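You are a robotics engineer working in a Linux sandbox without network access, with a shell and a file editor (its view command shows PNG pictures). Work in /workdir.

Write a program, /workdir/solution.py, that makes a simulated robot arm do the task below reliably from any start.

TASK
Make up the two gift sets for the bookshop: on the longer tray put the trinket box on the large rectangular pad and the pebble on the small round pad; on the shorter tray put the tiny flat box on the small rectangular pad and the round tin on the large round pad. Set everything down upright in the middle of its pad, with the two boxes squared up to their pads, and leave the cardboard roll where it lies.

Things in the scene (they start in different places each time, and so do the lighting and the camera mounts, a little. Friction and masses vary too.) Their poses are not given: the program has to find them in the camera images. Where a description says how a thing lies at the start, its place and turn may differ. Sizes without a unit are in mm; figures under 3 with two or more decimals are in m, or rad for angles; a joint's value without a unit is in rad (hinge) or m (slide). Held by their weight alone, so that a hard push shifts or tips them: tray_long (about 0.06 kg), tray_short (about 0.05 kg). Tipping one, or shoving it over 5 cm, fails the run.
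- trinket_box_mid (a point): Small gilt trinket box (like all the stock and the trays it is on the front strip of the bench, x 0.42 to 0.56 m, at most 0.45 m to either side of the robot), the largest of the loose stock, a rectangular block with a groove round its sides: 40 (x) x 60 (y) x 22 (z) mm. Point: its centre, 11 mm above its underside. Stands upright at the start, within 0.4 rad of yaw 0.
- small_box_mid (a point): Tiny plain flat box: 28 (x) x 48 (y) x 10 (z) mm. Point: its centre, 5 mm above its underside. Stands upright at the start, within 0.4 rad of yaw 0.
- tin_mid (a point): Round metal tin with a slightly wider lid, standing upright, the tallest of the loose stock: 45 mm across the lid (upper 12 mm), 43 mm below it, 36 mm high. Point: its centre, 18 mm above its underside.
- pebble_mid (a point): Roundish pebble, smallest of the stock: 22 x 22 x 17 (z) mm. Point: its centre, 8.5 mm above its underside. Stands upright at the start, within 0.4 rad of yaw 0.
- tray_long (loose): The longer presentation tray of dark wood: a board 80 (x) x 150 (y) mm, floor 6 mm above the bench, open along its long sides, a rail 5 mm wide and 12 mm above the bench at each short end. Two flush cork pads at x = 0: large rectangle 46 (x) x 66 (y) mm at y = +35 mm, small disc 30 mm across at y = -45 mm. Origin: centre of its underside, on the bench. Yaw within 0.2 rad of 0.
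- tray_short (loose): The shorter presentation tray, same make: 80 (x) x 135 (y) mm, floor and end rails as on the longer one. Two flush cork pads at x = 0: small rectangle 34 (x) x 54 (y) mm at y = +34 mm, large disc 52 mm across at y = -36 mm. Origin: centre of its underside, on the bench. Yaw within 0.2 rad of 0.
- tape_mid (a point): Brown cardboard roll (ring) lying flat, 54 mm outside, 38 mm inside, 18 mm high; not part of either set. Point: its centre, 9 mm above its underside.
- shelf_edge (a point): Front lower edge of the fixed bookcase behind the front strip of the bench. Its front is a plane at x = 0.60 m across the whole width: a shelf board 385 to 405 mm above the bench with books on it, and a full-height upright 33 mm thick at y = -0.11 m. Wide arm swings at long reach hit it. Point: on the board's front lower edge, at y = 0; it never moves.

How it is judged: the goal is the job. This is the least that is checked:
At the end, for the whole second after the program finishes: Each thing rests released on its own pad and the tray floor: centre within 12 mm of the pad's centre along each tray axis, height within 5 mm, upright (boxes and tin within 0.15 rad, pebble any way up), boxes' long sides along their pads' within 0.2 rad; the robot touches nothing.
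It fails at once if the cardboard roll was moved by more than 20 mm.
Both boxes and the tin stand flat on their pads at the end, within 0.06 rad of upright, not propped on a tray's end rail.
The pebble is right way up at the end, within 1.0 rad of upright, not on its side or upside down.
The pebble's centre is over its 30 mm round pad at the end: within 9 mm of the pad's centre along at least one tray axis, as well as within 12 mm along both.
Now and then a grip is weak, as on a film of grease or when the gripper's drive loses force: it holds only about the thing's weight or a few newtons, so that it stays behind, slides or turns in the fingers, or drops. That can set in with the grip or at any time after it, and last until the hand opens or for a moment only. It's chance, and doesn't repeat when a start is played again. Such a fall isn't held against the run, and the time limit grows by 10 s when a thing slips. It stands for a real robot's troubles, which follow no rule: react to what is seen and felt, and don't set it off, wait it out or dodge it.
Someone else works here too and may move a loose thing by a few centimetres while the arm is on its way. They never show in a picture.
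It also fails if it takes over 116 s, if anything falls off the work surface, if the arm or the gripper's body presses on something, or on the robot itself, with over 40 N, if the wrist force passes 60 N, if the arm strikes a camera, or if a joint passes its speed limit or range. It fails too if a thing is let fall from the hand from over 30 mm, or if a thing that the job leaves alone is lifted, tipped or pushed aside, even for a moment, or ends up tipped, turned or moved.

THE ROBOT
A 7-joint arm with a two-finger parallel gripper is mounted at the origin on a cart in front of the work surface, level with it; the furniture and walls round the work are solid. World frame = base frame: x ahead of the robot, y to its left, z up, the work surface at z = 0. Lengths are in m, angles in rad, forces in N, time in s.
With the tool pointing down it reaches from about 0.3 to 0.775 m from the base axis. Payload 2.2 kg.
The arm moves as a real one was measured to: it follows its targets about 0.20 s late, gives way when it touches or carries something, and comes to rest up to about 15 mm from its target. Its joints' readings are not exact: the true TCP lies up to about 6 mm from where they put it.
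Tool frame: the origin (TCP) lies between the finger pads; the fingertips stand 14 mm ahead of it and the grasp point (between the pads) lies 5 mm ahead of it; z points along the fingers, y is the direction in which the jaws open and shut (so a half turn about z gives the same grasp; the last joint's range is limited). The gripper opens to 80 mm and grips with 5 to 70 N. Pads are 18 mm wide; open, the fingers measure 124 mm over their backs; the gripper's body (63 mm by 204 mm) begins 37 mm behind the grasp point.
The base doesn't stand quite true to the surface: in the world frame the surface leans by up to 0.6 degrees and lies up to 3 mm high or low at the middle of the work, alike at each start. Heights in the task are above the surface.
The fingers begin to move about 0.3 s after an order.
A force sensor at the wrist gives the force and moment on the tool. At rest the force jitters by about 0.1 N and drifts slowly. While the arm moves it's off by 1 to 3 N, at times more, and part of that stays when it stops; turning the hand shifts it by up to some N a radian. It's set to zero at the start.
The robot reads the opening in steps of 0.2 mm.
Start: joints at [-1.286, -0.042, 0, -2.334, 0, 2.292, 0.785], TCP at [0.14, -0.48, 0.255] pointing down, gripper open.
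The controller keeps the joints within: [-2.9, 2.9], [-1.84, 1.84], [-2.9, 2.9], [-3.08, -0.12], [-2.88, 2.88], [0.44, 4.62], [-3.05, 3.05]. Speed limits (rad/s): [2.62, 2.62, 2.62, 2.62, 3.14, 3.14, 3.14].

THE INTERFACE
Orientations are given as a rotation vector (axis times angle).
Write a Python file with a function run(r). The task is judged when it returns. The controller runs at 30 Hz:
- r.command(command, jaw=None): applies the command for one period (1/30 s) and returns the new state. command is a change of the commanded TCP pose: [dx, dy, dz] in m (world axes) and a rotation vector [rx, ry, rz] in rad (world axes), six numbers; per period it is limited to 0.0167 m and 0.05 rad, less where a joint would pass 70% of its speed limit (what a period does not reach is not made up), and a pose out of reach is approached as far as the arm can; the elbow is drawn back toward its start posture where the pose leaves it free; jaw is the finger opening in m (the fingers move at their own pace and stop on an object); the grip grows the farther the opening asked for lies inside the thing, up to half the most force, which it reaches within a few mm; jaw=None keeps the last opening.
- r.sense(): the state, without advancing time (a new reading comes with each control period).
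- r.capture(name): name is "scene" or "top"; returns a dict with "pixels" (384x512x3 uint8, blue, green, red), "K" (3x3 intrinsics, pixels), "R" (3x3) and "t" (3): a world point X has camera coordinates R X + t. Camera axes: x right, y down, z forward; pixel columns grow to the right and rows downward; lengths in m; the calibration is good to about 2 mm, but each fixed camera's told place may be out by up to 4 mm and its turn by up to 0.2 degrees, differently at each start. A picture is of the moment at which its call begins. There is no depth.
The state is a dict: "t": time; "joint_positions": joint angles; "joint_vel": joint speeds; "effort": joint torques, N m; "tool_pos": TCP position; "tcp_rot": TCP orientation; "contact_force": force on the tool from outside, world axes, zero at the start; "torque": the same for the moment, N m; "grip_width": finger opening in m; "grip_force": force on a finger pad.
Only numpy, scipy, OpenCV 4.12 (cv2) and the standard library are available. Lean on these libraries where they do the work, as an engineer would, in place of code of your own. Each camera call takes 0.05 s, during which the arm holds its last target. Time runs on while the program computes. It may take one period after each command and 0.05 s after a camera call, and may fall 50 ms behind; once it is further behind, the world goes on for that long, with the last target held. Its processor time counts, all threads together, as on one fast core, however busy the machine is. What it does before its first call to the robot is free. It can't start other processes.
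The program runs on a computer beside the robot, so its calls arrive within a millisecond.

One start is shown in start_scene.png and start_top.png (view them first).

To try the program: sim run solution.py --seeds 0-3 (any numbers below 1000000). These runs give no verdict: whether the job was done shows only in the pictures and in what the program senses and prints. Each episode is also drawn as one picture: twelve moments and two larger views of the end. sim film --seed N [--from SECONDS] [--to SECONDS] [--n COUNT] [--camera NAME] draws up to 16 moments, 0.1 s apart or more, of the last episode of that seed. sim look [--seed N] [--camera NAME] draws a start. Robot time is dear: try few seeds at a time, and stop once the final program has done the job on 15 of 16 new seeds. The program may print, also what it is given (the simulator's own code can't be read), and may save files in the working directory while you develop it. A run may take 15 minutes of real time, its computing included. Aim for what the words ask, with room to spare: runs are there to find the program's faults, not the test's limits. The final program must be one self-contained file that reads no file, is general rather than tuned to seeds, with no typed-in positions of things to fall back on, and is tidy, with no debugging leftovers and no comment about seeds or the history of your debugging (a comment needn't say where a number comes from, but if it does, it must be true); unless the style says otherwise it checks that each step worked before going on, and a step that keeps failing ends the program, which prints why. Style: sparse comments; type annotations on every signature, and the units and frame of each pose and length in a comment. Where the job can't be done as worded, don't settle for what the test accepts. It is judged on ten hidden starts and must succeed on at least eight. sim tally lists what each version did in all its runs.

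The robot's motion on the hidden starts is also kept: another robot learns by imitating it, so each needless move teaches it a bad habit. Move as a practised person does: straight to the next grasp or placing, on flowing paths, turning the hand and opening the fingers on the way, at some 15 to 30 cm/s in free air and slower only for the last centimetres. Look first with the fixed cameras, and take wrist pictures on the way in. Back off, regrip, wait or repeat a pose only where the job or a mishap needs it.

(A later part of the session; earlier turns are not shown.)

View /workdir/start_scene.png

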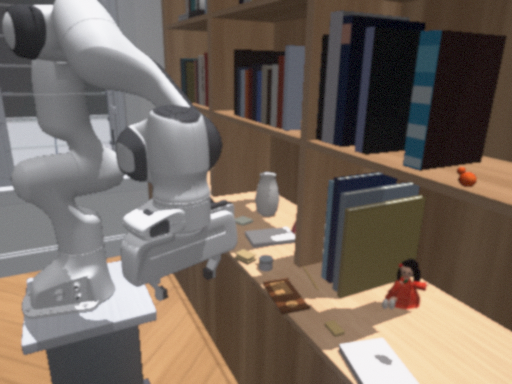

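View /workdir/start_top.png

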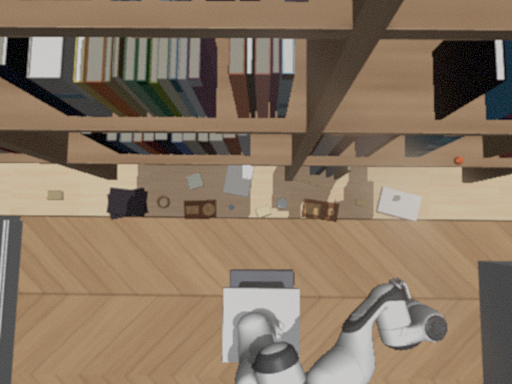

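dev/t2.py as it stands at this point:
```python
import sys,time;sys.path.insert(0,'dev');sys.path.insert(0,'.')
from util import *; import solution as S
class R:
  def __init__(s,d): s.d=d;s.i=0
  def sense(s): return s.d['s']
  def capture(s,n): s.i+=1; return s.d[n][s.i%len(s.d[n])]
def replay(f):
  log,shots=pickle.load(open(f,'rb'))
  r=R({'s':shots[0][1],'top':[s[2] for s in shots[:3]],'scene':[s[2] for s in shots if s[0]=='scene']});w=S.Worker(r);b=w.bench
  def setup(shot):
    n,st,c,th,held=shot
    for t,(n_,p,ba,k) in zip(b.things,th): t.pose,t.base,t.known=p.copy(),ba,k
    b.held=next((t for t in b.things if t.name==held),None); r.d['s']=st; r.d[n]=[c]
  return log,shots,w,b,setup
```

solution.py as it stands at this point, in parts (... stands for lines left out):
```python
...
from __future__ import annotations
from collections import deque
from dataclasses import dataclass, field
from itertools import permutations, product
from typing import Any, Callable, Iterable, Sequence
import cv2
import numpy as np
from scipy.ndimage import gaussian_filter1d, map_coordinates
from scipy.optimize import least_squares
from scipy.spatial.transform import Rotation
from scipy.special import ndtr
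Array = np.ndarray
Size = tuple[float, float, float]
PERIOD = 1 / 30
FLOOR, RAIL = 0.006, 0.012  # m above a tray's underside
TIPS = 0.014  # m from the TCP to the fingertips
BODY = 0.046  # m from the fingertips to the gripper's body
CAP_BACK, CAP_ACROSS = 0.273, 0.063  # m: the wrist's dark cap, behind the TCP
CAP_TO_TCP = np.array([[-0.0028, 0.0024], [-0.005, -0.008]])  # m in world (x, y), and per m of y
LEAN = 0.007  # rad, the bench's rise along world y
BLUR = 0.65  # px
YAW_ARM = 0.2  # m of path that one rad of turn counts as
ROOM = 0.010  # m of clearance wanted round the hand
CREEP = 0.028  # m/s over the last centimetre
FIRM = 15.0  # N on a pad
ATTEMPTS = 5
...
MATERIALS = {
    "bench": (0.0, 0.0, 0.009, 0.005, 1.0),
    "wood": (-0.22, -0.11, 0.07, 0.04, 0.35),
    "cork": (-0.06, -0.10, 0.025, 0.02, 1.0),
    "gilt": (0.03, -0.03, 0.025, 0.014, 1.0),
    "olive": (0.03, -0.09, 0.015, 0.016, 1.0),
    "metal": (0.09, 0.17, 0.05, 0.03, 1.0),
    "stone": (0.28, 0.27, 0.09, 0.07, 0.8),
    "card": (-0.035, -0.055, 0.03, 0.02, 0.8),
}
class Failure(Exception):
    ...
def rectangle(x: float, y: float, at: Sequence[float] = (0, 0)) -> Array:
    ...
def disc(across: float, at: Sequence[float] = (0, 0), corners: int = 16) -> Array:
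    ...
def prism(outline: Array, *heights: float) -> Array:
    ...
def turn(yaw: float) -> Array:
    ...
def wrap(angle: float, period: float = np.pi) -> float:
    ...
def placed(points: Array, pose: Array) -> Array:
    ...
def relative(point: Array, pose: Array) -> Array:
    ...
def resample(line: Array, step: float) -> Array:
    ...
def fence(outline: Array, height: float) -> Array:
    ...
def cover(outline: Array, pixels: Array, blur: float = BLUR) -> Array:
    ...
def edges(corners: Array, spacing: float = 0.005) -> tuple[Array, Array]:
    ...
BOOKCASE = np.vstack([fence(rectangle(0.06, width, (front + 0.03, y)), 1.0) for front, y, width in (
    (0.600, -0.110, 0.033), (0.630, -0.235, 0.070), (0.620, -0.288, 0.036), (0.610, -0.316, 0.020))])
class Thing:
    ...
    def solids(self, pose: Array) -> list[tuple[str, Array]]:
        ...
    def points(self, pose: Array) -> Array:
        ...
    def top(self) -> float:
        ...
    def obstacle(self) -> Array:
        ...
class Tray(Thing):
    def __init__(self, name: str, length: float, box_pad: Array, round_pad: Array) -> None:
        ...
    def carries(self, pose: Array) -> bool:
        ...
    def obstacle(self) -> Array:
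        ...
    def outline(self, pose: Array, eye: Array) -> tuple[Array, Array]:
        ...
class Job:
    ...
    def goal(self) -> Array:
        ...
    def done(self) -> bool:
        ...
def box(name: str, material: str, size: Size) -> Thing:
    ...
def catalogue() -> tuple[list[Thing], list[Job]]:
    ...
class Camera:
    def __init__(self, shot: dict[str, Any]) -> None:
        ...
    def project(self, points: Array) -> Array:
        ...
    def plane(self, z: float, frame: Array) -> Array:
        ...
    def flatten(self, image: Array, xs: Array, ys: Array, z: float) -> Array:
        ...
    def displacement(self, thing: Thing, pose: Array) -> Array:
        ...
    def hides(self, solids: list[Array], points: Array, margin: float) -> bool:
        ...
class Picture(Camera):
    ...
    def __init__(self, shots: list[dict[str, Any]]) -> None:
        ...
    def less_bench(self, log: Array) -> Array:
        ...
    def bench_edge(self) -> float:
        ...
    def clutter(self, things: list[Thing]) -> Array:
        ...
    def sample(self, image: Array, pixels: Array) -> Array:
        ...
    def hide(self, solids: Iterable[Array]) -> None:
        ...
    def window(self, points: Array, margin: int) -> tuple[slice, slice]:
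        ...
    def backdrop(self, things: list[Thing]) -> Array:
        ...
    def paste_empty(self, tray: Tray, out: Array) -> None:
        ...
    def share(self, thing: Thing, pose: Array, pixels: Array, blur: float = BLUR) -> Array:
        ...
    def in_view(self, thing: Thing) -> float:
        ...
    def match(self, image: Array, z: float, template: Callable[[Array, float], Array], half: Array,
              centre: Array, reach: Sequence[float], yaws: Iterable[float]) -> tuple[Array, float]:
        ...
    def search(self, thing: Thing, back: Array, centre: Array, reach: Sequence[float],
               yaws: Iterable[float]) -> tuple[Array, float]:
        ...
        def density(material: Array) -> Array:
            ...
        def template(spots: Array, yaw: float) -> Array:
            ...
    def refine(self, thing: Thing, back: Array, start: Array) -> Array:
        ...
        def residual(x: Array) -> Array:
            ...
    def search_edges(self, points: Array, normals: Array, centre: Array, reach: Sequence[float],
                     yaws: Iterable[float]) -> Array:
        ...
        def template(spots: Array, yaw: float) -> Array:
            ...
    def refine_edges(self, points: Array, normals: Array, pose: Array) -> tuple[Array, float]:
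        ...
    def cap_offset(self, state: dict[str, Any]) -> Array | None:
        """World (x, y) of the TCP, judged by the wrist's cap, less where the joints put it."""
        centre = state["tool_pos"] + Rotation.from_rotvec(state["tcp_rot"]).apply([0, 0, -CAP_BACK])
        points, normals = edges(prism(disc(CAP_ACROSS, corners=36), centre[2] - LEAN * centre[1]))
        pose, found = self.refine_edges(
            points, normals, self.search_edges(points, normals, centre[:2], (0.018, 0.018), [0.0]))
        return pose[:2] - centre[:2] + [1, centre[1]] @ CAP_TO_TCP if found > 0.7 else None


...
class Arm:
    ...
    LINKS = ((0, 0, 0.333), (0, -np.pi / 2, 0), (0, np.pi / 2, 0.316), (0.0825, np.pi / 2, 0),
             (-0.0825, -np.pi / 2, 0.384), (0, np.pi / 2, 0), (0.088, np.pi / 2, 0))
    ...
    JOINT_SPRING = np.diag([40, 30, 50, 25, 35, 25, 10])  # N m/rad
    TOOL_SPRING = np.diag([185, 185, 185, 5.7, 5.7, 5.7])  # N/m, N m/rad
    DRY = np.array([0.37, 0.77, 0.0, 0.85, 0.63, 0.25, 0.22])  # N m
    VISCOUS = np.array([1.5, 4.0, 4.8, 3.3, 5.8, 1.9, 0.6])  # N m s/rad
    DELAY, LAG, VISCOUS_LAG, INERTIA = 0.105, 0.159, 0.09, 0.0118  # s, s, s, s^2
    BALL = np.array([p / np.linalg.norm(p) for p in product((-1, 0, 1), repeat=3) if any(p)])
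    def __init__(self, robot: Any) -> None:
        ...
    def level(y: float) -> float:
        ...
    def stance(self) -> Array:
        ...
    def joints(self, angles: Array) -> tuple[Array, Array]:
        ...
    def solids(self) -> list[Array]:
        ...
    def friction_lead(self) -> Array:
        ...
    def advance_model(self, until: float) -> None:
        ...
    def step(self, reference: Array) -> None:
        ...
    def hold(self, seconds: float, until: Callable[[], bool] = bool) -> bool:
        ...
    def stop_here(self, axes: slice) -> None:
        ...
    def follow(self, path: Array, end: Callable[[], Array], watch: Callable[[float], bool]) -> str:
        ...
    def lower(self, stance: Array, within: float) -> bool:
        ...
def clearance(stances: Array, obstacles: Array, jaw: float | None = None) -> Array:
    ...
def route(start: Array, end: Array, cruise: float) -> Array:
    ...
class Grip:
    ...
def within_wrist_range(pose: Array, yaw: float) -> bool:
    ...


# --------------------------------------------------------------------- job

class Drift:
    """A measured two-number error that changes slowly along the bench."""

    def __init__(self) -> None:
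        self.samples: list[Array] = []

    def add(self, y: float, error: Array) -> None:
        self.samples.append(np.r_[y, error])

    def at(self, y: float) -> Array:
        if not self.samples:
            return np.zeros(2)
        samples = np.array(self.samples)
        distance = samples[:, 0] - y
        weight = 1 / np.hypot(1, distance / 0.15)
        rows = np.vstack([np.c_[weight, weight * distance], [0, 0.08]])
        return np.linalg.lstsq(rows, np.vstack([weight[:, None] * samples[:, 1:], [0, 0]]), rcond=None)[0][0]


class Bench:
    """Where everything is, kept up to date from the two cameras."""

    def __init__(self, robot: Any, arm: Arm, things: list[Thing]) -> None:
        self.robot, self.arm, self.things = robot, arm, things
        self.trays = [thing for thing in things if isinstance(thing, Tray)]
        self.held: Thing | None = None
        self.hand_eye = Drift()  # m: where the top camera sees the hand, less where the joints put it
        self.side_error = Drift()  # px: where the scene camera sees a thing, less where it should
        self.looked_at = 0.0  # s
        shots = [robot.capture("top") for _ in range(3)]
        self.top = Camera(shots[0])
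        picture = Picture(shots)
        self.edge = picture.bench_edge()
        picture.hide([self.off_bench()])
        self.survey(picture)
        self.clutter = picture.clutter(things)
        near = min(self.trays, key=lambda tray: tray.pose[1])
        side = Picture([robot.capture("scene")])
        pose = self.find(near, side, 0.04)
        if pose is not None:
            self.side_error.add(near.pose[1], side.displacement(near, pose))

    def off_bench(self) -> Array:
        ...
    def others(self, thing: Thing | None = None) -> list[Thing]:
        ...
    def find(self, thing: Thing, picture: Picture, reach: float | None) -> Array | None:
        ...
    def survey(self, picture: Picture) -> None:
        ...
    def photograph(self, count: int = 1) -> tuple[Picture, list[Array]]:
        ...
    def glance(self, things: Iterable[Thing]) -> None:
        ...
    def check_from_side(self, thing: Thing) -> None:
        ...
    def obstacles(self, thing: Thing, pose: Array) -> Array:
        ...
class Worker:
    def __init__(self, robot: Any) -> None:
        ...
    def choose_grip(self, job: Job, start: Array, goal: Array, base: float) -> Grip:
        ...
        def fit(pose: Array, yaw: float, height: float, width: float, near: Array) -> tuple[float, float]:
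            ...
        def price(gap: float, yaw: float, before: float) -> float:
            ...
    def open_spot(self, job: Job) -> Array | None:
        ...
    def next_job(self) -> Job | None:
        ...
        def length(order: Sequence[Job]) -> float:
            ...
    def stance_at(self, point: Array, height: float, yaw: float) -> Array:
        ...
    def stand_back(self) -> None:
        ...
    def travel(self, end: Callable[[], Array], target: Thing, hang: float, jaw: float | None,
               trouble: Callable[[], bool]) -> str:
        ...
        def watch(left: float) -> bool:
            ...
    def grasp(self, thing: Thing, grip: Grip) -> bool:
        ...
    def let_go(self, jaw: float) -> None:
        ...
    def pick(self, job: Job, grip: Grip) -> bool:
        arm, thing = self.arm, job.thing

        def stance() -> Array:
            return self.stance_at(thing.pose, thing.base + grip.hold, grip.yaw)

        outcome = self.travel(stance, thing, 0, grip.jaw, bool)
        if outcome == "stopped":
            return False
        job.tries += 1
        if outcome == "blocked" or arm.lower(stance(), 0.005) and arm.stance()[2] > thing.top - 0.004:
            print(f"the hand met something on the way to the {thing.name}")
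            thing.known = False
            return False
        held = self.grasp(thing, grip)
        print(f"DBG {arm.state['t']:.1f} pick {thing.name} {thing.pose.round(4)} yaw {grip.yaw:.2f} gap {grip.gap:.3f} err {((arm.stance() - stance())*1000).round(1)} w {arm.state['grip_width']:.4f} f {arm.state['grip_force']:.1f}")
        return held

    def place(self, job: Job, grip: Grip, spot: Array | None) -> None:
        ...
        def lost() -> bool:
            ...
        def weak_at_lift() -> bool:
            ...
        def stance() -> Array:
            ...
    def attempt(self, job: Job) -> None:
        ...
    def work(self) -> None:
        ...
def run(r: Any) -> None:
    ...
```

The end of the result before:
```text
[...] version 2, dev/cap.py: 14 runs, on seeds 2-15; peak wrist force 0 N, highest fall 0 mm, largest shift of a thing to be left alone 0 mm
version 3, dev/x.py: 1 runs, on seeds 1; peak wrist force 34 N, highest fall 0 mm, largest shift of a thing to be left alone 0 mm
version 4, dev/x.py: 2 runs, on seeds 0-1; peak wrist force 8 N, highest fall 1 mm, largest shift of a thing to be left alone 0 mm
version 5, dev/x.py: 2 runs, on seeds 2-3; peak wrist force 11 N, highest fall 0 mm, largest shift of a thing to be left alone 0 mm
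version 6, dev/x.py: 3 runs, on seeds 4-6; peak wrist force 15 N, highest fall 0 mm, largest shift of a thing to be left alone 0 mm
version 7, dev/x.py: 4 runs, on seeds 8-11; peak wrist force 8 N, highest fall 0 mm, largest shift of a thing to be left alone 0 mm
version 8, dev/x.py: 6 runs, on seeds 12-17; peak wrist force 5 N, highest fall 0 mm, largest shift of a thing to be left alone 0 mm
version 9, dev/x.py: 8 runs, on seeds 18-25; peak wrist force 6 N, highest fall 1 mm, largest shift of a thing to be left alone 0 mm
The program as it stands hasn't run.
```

```bash
cd /workdir && sed -n 998,1040p solution.py; cat dev/rec.py; cat dev/capv.py; cat dev/fin.py; ls logs; ls
```

```text
        point = now[:2] + bench.hand_eye.at(now[1]) + turn(now[3]) @ in_hand
        thing.pose = np.r_[point, 0 if thing.round else wrap(thing.pose[2] + now[3] - grip.yaw)]
        thing.base = base
        print("DBG   expect", thing.name, ((relative(thing.pose, tray.pose) - [0, job.pad]) * 1000).round(1))

    def attempt(self, job: Job) -> None:
        if job.tries >= ATTEMPTS:
            raise Failure(f"the {job.thing.name} is not on its pad after {ATTEMPTS} tries")
        thing = job.thing
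        grip = self.choose_grip(job, thing.pose, job.goal(), FLOOR)
        # A box that can only be taken in a way that does not fit on its tray is first drawn clear.
        spot = self.open_spot(job) if grip.gap < 0.005 and not thing.round else None
        if spot is not None and self.choose_grip(job, spot, job.goal(), FLOOR).gap > grip.gap + 0.003:
            grip = self.choose_grip(job, thing.pose, spot, 0.0)
        else:
            spot = None
        if self.pick(job, grip):
            self.place(job, grip, spot)

    def work(self) -> None:
        for _ in range(8 * ATTEMPTS):
            if not all(thing.known for thing in self.bench.things) or self.next_job() is None:
                print("DBG stand back", self.arm.state["t"], [t.name for t in self.bench.things if not t.known])
                self.stand_back()
            job = self.next_job()
            if job is None:
                for j in self.jobs: print("DBG final", j.thing.name, ((relative(j.thing.pose, j.tray.pose) - [0, j.pad]) * 1000).round(1), round(wrap(j.thing.pose[2] - j.tray.pose[2]), 3))
                return
            self.attempt(job)
        raise Failure("things keep moving")


def run(r: Any) -> None:
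    try:
        Worker(r).work()
        print("both gift sets are made up")
    except Failure as failure:
        print(f"stopped: {failure}")

import pickle as _p, time as _time
class Rec:
    def __init__(s,r): s.r=r; s.log=[]; s.shots=[]; s.arm=None
    def command(s,c,jaw=None):
        st=s.r.command(c,jaw=jaw); s.log.append((np.array(c),jaw,st,_ARM[0].reference.copy(),_ARM[0].expected.copy(),_ARM[0].trim.copy()))
        return st
    def sense(s): return s.r.sense()
    def capture(s,n):
        st=s.r.sense(); c=s.r.capture(n); s.shots.append((n,st,c,[(t.name,t.pose.copy(),t.base,t.known) for t in _W[0].things],_W[0].held and _W[0].held.name)); return c
_ARM=[None];_W=[None]
_ai=Arm.__init__
def _ai2(s,r): _ARM[0]=s; _ai(s,r)
Arm.__init__=_ai2
_wi=Bench.__init__
def _wi2(s,*a): _W[0]=s; _wi(s,*a)
Bench.__init__=_wi2
_run=run
def run(r):
    R=Rec(r)
    try: _run(R)
    finally:
        tag='%08x'%(int(abs(R.shots[0][2]['t'][0])*1e9)%(1<<32))
        print('log',tag)
        _p.dump((R.log,R.shots[:100]),open(f'/workdir/logs/{tag}.pkl','wb'))
import sys;sys.path.insert(0,'dev');sys.path.insert(0,'.')
from t2 import *
np.set_printoptions(precision=1,suppress=True,linewidth=200)
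A=[]
for f in glob.glob('logs/*.pkl'):
  log,shots=pickle.load(open(f,'rb'));t=np.array([l[2]['t'] for l in log]);P=np.array([l[2]['tool_pos'] for l in log]);rows=[]
  for n,st,c,*_ in shots[4:]:
    if n!='top' or st['tool_pos'][0]<.28:continue
    o=S.Picture([c]).cap_offset(st);i=np.searchsorted(t,st['t']-1e-6);i=min(i,len(t)-1);v=(P[i]-P[i-1])/(t[i]-t[i-1])
    if o is None: print(f,st['t'],'none',st['tool_pos']*1e3);continue
    rows.append([st['t'],*st['tool_pos'][:2],*v[:2],*o])
  r=np.array(rows);still=(np.hypot(r[:,3],r[:,4])<.03)&(r[:,1]>.4)
  res=r[:,5:]-np.stack([np.polyval(np.polyfit(r[still,2],r[still,k],1),r[:,2]) for k in(5,6)],1)
  A.append(np.c_[r[:,:5],res])
  for x in A[-1]:
    if np.abs(x[5:]).max()>.002: print(f,x[0].round(1),x[1:]*1e3)
A=np.vstack(A);m=np.hypot(A[:,3],A[:,4])>.03
print('still',A[~m&(A[:,1]>.4),5:].std(0)*1e3,'moving',A[m,5:].std(0)*1e3,'slope ms',[np.polyfit(A[m,3+k],A[m,5+k],1)*1e3 for k in(0,1)])
import sys;sys.path.insert(0,'dev');sys.path.insert(0,'.')
from t2 import *
np.set_printoptions(precision=1,suppress=True,linewidth=200)
rows=[]
for arg in sys.argv[1:]:
  tag,*tt=arg.split(':')
  log,shots,w,B,setup=replay(f'logs/{tag}.pkl')
  tops=[s for s in shots if s[0]=='top']
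  tops=[min(tops,key=lambda s:abs(s[1]['t']-float(tt[0])))] if tt else tops[-3:]
  im=avg([s[2] for s in tops]);c=tops[0][2];setup(tops[0])
  pic=S.Picture([s[2] for s in tops]);pic.hide([B.off_bench()])
  if tt: B.glance(B.others())
  else: B.survey(pic)
  cam=S.Camera(c);row=[]
  for tr in B.trays:
    u=cam.project(np.r_[tr.pose[:2],0]).round()
    up=lambda im:cv2.resize(cv2.getRectSubPix(im,(41,27),tuple(u)),None,fx=8,fy=8,interpolation=cv2.INTER_CUBIC)
    a=up(im);a=(a*230/np.percentile(a,98)).clip(0,255).astype(np.uint8);b=a.copy()
    l=np.log(im+8);g=cv2.merge([(up(l[...,1]-l[...,2])*700+330).clip(0,255).astype(np.uint8)]*3)
    for t in B.things:
      for m,p in t.solids(t.pose):
        for o in (b,g): cv2.polylines(o,[cv2.convexHull((((cam.project(p)-u+[20.5,13.5])*8-.5)*16).astype(np.int32))],True,(0,255,0) if t in B.trays else (0,0,255),1,cv2.LINE_AA,4)
    cv2.putText(a,arg,(2,14),0,.5,(255,0,0));row+=[a,b,g]
  rows.append(np.hstack(row))
cv2.imwrite('/tmp/fin.png',np.vstack(rows))
0002c37f.pkl
008086da.pkl
00dd6d81.pkl
011fc9bc.pkl
013f5ea8.pkl
017ebcb8.pkl
017f0b87.pkl
0208a4ad.pkl
data
dev
logs
looks
old
pics
solution.py
start_scene.png
start_top.png
```

```bash
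cd /workdir && cat > dev/capw.py <<'E'
import sys;sys.path.insert(0,'dev');sys.path.insert(0,'.')
from t2 import *
from scipy.spatial.transform import Rotation
np.set_printoptions(precision=1,suppress=True,linewidth=200)
def cap(self,state):
    centre = state["tool_pos"] + Rotation.from_rotvec(state["tcp_rot"]).apply([0, 0, -S.CAP_BACK])
    points, normals = S.edges(S.prism(S.disc(S.CAP_ACROSS, corners=36), centre[2] - S.LEAN * centre[1]))
    pose, found = self.refine_edges(points, normals, self.search_edges(points, normals, centre[:2], (0.018, 0.018), [0.0]))
    return pose[:2] - centre[:2] + [1, centre[1]] @ S.CAP_TO_TCP, found
for f in glob.glob('logs/*.pkl')+glob.glob('old/**/*.pkl',recursive=True):
  try: log,shots=pickle.load(open(f,'rb'))
  except Exception: continue
  rows=[]
  for n,st,c,*_ in shots[4:]:
    if n!='top' or st['tool_pos'][0]<.28:continue
    o,fo=cap(S.Picture([c]),st); rows.append([st['t'],*st['tool_pos'][:2],*o,fo])
  r=np.array(rows)
  if len(r)<5: continue
  g=(r[:,5]>.7)&(r[:,1]>.4)
  P=[np.polyfit(r[g,2],r[g,k],1) for k in (3,4)]
  print(f,'x',P[0]*1e3,'y',P[1]*1e3)
  for x in r[r[:,5]<=.75]: print('   low',x[0].round(1),x[1:3]*1e3,round(x[5],2),(x[3:5]-[np.polyval(p,x[2]) for p in P])*1e3)
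E
python3 dev/capw.py
```

```text
logs/017f0b87.pkl x [-2.2 -7.2] y [-10.2  -1.4]
   low 9.1 [479.5 194.3] 0.75 [-0.1  0. ]
   low 9.6 [479.3 194.8] 0.75 [-0.2 -0.1]
   low 11.8 [491.9  74.3] 0.5 [-1.   0.7]
   low 32.1 [ 324.7 -301. ] 0.75 [-0.3 -0.1]
logs/008086da.pkl x [-1.  -5.1] y [-6.3 -4.8]
   low 15.7 [327.1 392.7] 0.69 [0.5 1. ]
   low 38.2 [ 327.4 -234.6] 0.72 [-0.9  0.8]
   low 38.2 [ 326.  -234.6] 0.72 [-2.6  0.5]
logs/00dd6d81.pkl x [-1.3 -2.5] y [-9.1  4.1]
logs/011fc9bc.pkl x [ 1.1 -1.4] y [-5.   3.6]
   low 16.7 [499.7 421.7] 0.75 [1.  1.6]
logs/0002c37f.pkl x [ 1.9 -5.3] y [-6.7 -1.7]
   low 17.9 [534.7   8.7] 0.72 [ 0. -0.]
logs/017ebcb8.pkl x [-0.8 -3. ] y [-11.5   3.8]
   low 21.9 [477.3 404.4] 0.69 [0.8 1.2]
   low 29.1 [482.5 -59.8] 0.75 [-0.7  1.1]
logs/013f5ea8.pkl x [-0.5 -7.7] y [-8.9  5.4]
   low 7.4 [485.8  16.3] 0.67 [-0.1 -0.3]
   low 16.1 [513.  438.4] 0.75 [0.9 1. ]
   low 22.4 [488.6  76.1] 0.72 [-1.  -0.4]
logs/0208a4ad.pkl x [ 2.9 -3.2] y [-8.8 -2.4]
   low 7.2 [ 487.7 -282.3] 0.72 [-0.3  0. ]
old/00aa6578.pkl x [ 6.3 -8.7] y [-9.9  0.6]
   low 8.7 [319.  -94.2] 0.75 [-1.2  1.6]
old/00e3f7eb.pkl x [ 2.7 -1.5] y [-7.  -0.1]
old/00620d79.pkl x [ 2.3 -6.6] y [-10.4   4.2]
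old/003497d3.pkl x [ 3.1 -3.9] y [-8.4  1.1]
old/0159474b.pkl x [-1.7 -5.8] y [-6.1  4.1]
old/00fd4eef.pkl x [ 3.8 -4.1] y [-8.5  2.2]
old/00d11d21.pkl x [-1.  -4.2] y [-7.6 -3.6]
old/00b07a5b.pkl x [ 2.1 -4.5] y [-9.9 -0.4]
   low 23.6 [ 321.4 -113.3] 0.75 [-2.2  1. ]
old/00fe67fb.pkl x [2.6 1.2] y [-8.3  1.2]
   low 7.2 [500.3   5.2] 0.75 [-0.  -1.8]
   low 29.3 [484.2 -17.2] 0.72 [-1.1 -1.7]
   low 37.2 [485.1 -49.5] 0.56 [-1.1  0.7]
old/011239ee.pkl x [-0.4 -4.9] y [-7.4  2. ]
   low 17.3 [494.8  53.3] 0.67 [-0.8 -0.6]
   low 26.5 [480.9 -84.4] 0.75 [-0.5  1.9]
old/010b20c2.pkl x [ 0.6 -7.5] y [-10.    1.2]
   low 25.2 [473.2 403.1] 0.69 [0.3 0.1]
old/0081676e.pkl x [ 2.2 -5.1] y [-6.  -1.3]
   low 3.2 [ 433.9 -126.4] 0.75 [-1.  -0.3]
   low 6.2 [520.2   8.2] 0.75 [ 0.1 -1. ]
   low 11.8 [497.9 107.6] 0.72 [0.4 0.3]
   low 15.3 [320.  225.3] 0.75 [-0.9 -0.6]
   low 23.6 [482.2 -82.7] 0.75 [-0.3  0.8]
old/00f0b586.pkl x [-2.4 -2.6] y [-6. -2.]
   low 17.5 [ 415.5 -158.4] 0.75 [-2.  1.]
   low 20.7 [478.4   8.1] 0.69 [-1.2 -0.1]
   low 20.8 [478.4   8.1] 0.75 [-1.5 -0. ]
   low 20.9 [478.4   8.1] 0.72 [-1.5  0. ]
old/008a0f1e.pkl x [ 0.1 -5.8] y [-8.2 -3.4]
old/01452fd3.pkl x [-0.4 -0.9] y [-5.6  0.8]
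old/016a0d67.pkl x [ 2.7 -2.7] y [-7.2 -0.1]
   low 18.2 [522.9  -8.2] 0.75 [-0.5 -0.2]
old/001af6e9.pkl x [ 1.3 -9.4] y [-7.8 -1.2]
   low 11.2 [533.7 -19.2] 0.58 [ 1.  -3.3]
   low 23.4 [479.3 -56. ] 0.61 [-0.4  2.2]
   low 32.2 [ 321.8 -208.2] 0.64 [-1.7  0. ]
   low 32.3 [ 320.5 -208.2] 0.64 [-1.6  0.5]
   low 32.3 [ 319.8 -208.2] 0.53 [0.2 0. ]
```

```bash
cd /workdir && cp solution.py dev/solution_dbg.py && python3 - <<'E'
import re
s=open('solution.py').read()
def rep(a,b):
    global s
    assert s.count(a)==1,(a,s.count(a))
    s=s.replace(a,b)
rep("if found > 0.7 else None","if found > 0.55 else None")
rep('''    def __init__(self) -> None:
        self.samples: list[Array] = []

    def add(self, y: float, error: Array) -> None:
        self.samples.append(np.r_[y, error])

    def at(self, y: float) -> Array:
        if not self.samples:
            return np.zeros(2)
        samples = np.array(self.samples)
        distance = samples[:, 0] - y
        weight = 1 / np.hypot(1, distance / 0.15)
        rows = np.vstack([np.c_[weight, weight * distance], [0, 0.08]])
        return np.linalg.lstsq(rows, np.vstack([weight[:, None] * samples[:, 1:], [0, 0]]), rcond=None)[0][0]
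''','''    def __init__(self, slope: Sequence[float] = (0, 0)) -> None:
        self.slope = np.array(slope)  # usual change per m of world y
        self.samples: list[Array] = []

    def add(self, y: float, error: Array) -> None:
        self.samples.append(np.r_[y, error - self.slope * y])

    def at(self, y: float) -> Array:
        """A local straight-line fit, drawn toward the usual slope."""
        if not self.samples:
            return np.zeros(2)
        samples = np.array(self.samples)
        distance = samples[:, 0] - y
        weight = 1 / np.hypot(1, distance / 0.15)
        rows = np.vstack([np.c_[weight, weight * distance], [0, 0.08]])
        errors = np.vstack([weight[:, None] * samples[:, 1:], [0, 0]])
        return np.linalg.lstsq(rows, errors, rcond=None)[0][0] + self.slope * y
''')
rep("self.hand_eye = Drift()  # m: where the top camera sees the hand, less where the joints put it",
    "self.hand_eye = Drift((0, -0.008))  # m: where the top camera sees the hand, less where the joints put it")
open('dev/solution_dbg.py','w').write(s)
rep('''        held = self.grasp(thing, grip)
''','''        return self.grasp(thing, grip)
''')
rep("        return held\n","")
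s=''.join(l for l in s.splitlines(True) if 'DBG' not in l and 'self.dbg' not in l)
open('solution.py','w').write(s)
E
grep -n -i "dbg\|seed" solution.py; python3 -m pyflakes solution.py 2>&1 | head; awk 'length>120{print FILENAME":"NR": "length}' solution.py; python3 - <<'E'
import ast
t=ast.parse(open('/workdir/solution.py').read())
for n in ast.walk(t):
    if isinstance(n,ast.FunctionDef):
        if n.returns is None or any(a.annotation is None and a.arg!='self' for a in n.args.args): print('unannotated',n.name)
E
sed -n '/^    def check_from_side/,/^    def obstacles/p;/^    def work/,$p' solution.py
```

```text
    def check_from_side(self, thing: Thing) -> None:
        """See under the hand, with the scene camera, that the thing is still where it was."""
        solids = self.arm.solids()
        picture = Picture([self.robot.capture("scene")])
        error = self.side_error.at(thing.pose[1])
        picture.K[:2, 2] += error
        is_tray = isinstance(thing, Tray)
        in_front = [other for other in self.others(thing) if other.pose[1] < thing.pose[1] and other.top > RAIL]
        picture.hide([*solids, *(other.points(other.pose) for other in in_front)])
        if picture.in_view(thing) < (0.5 if is_tray else 0.75):
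            return
        pose = self.find(thing, picture, 0.06 if is_tray else 0.025)
        if pose is None:
            thing.known = is_tray
            return
        shift = picture.displacement(thing, pose)
        # A thing's top and sides differ in tint, which makes its row less sure than its column.
        tall = picture.K[1, 1] * thing.size[2] / np.linalg.norm(np.r_[thing.pose[:2], 0] - picture.eye)
        if np.linalg.norm(shift / [1.8, 1.8 + 0.25 * tall]) > 1:
            thing.known = False
        elif is_tray:
            self.side_error.add(thing.pose[1], error + shift)

    def obstacles(self, thing: Thing, pose: Array) -> Array:
    def work(self) -> None:
        for _ in range(8 * ATTEMPTS):
            if not all(thing.known for thing in self.bench.things) or self.next_job() is None:
                self.stand_back()
            job = self.next_job()
            if job is None:
                return
            self.attempt(job)
        raise Failure("things keep moving")


def run(r: Any) -> None:
    try:
        Worker(r).work()
        print("both gift sets are made up")
    except Failure as failure:
        print(f"stopped: {failure}")
```

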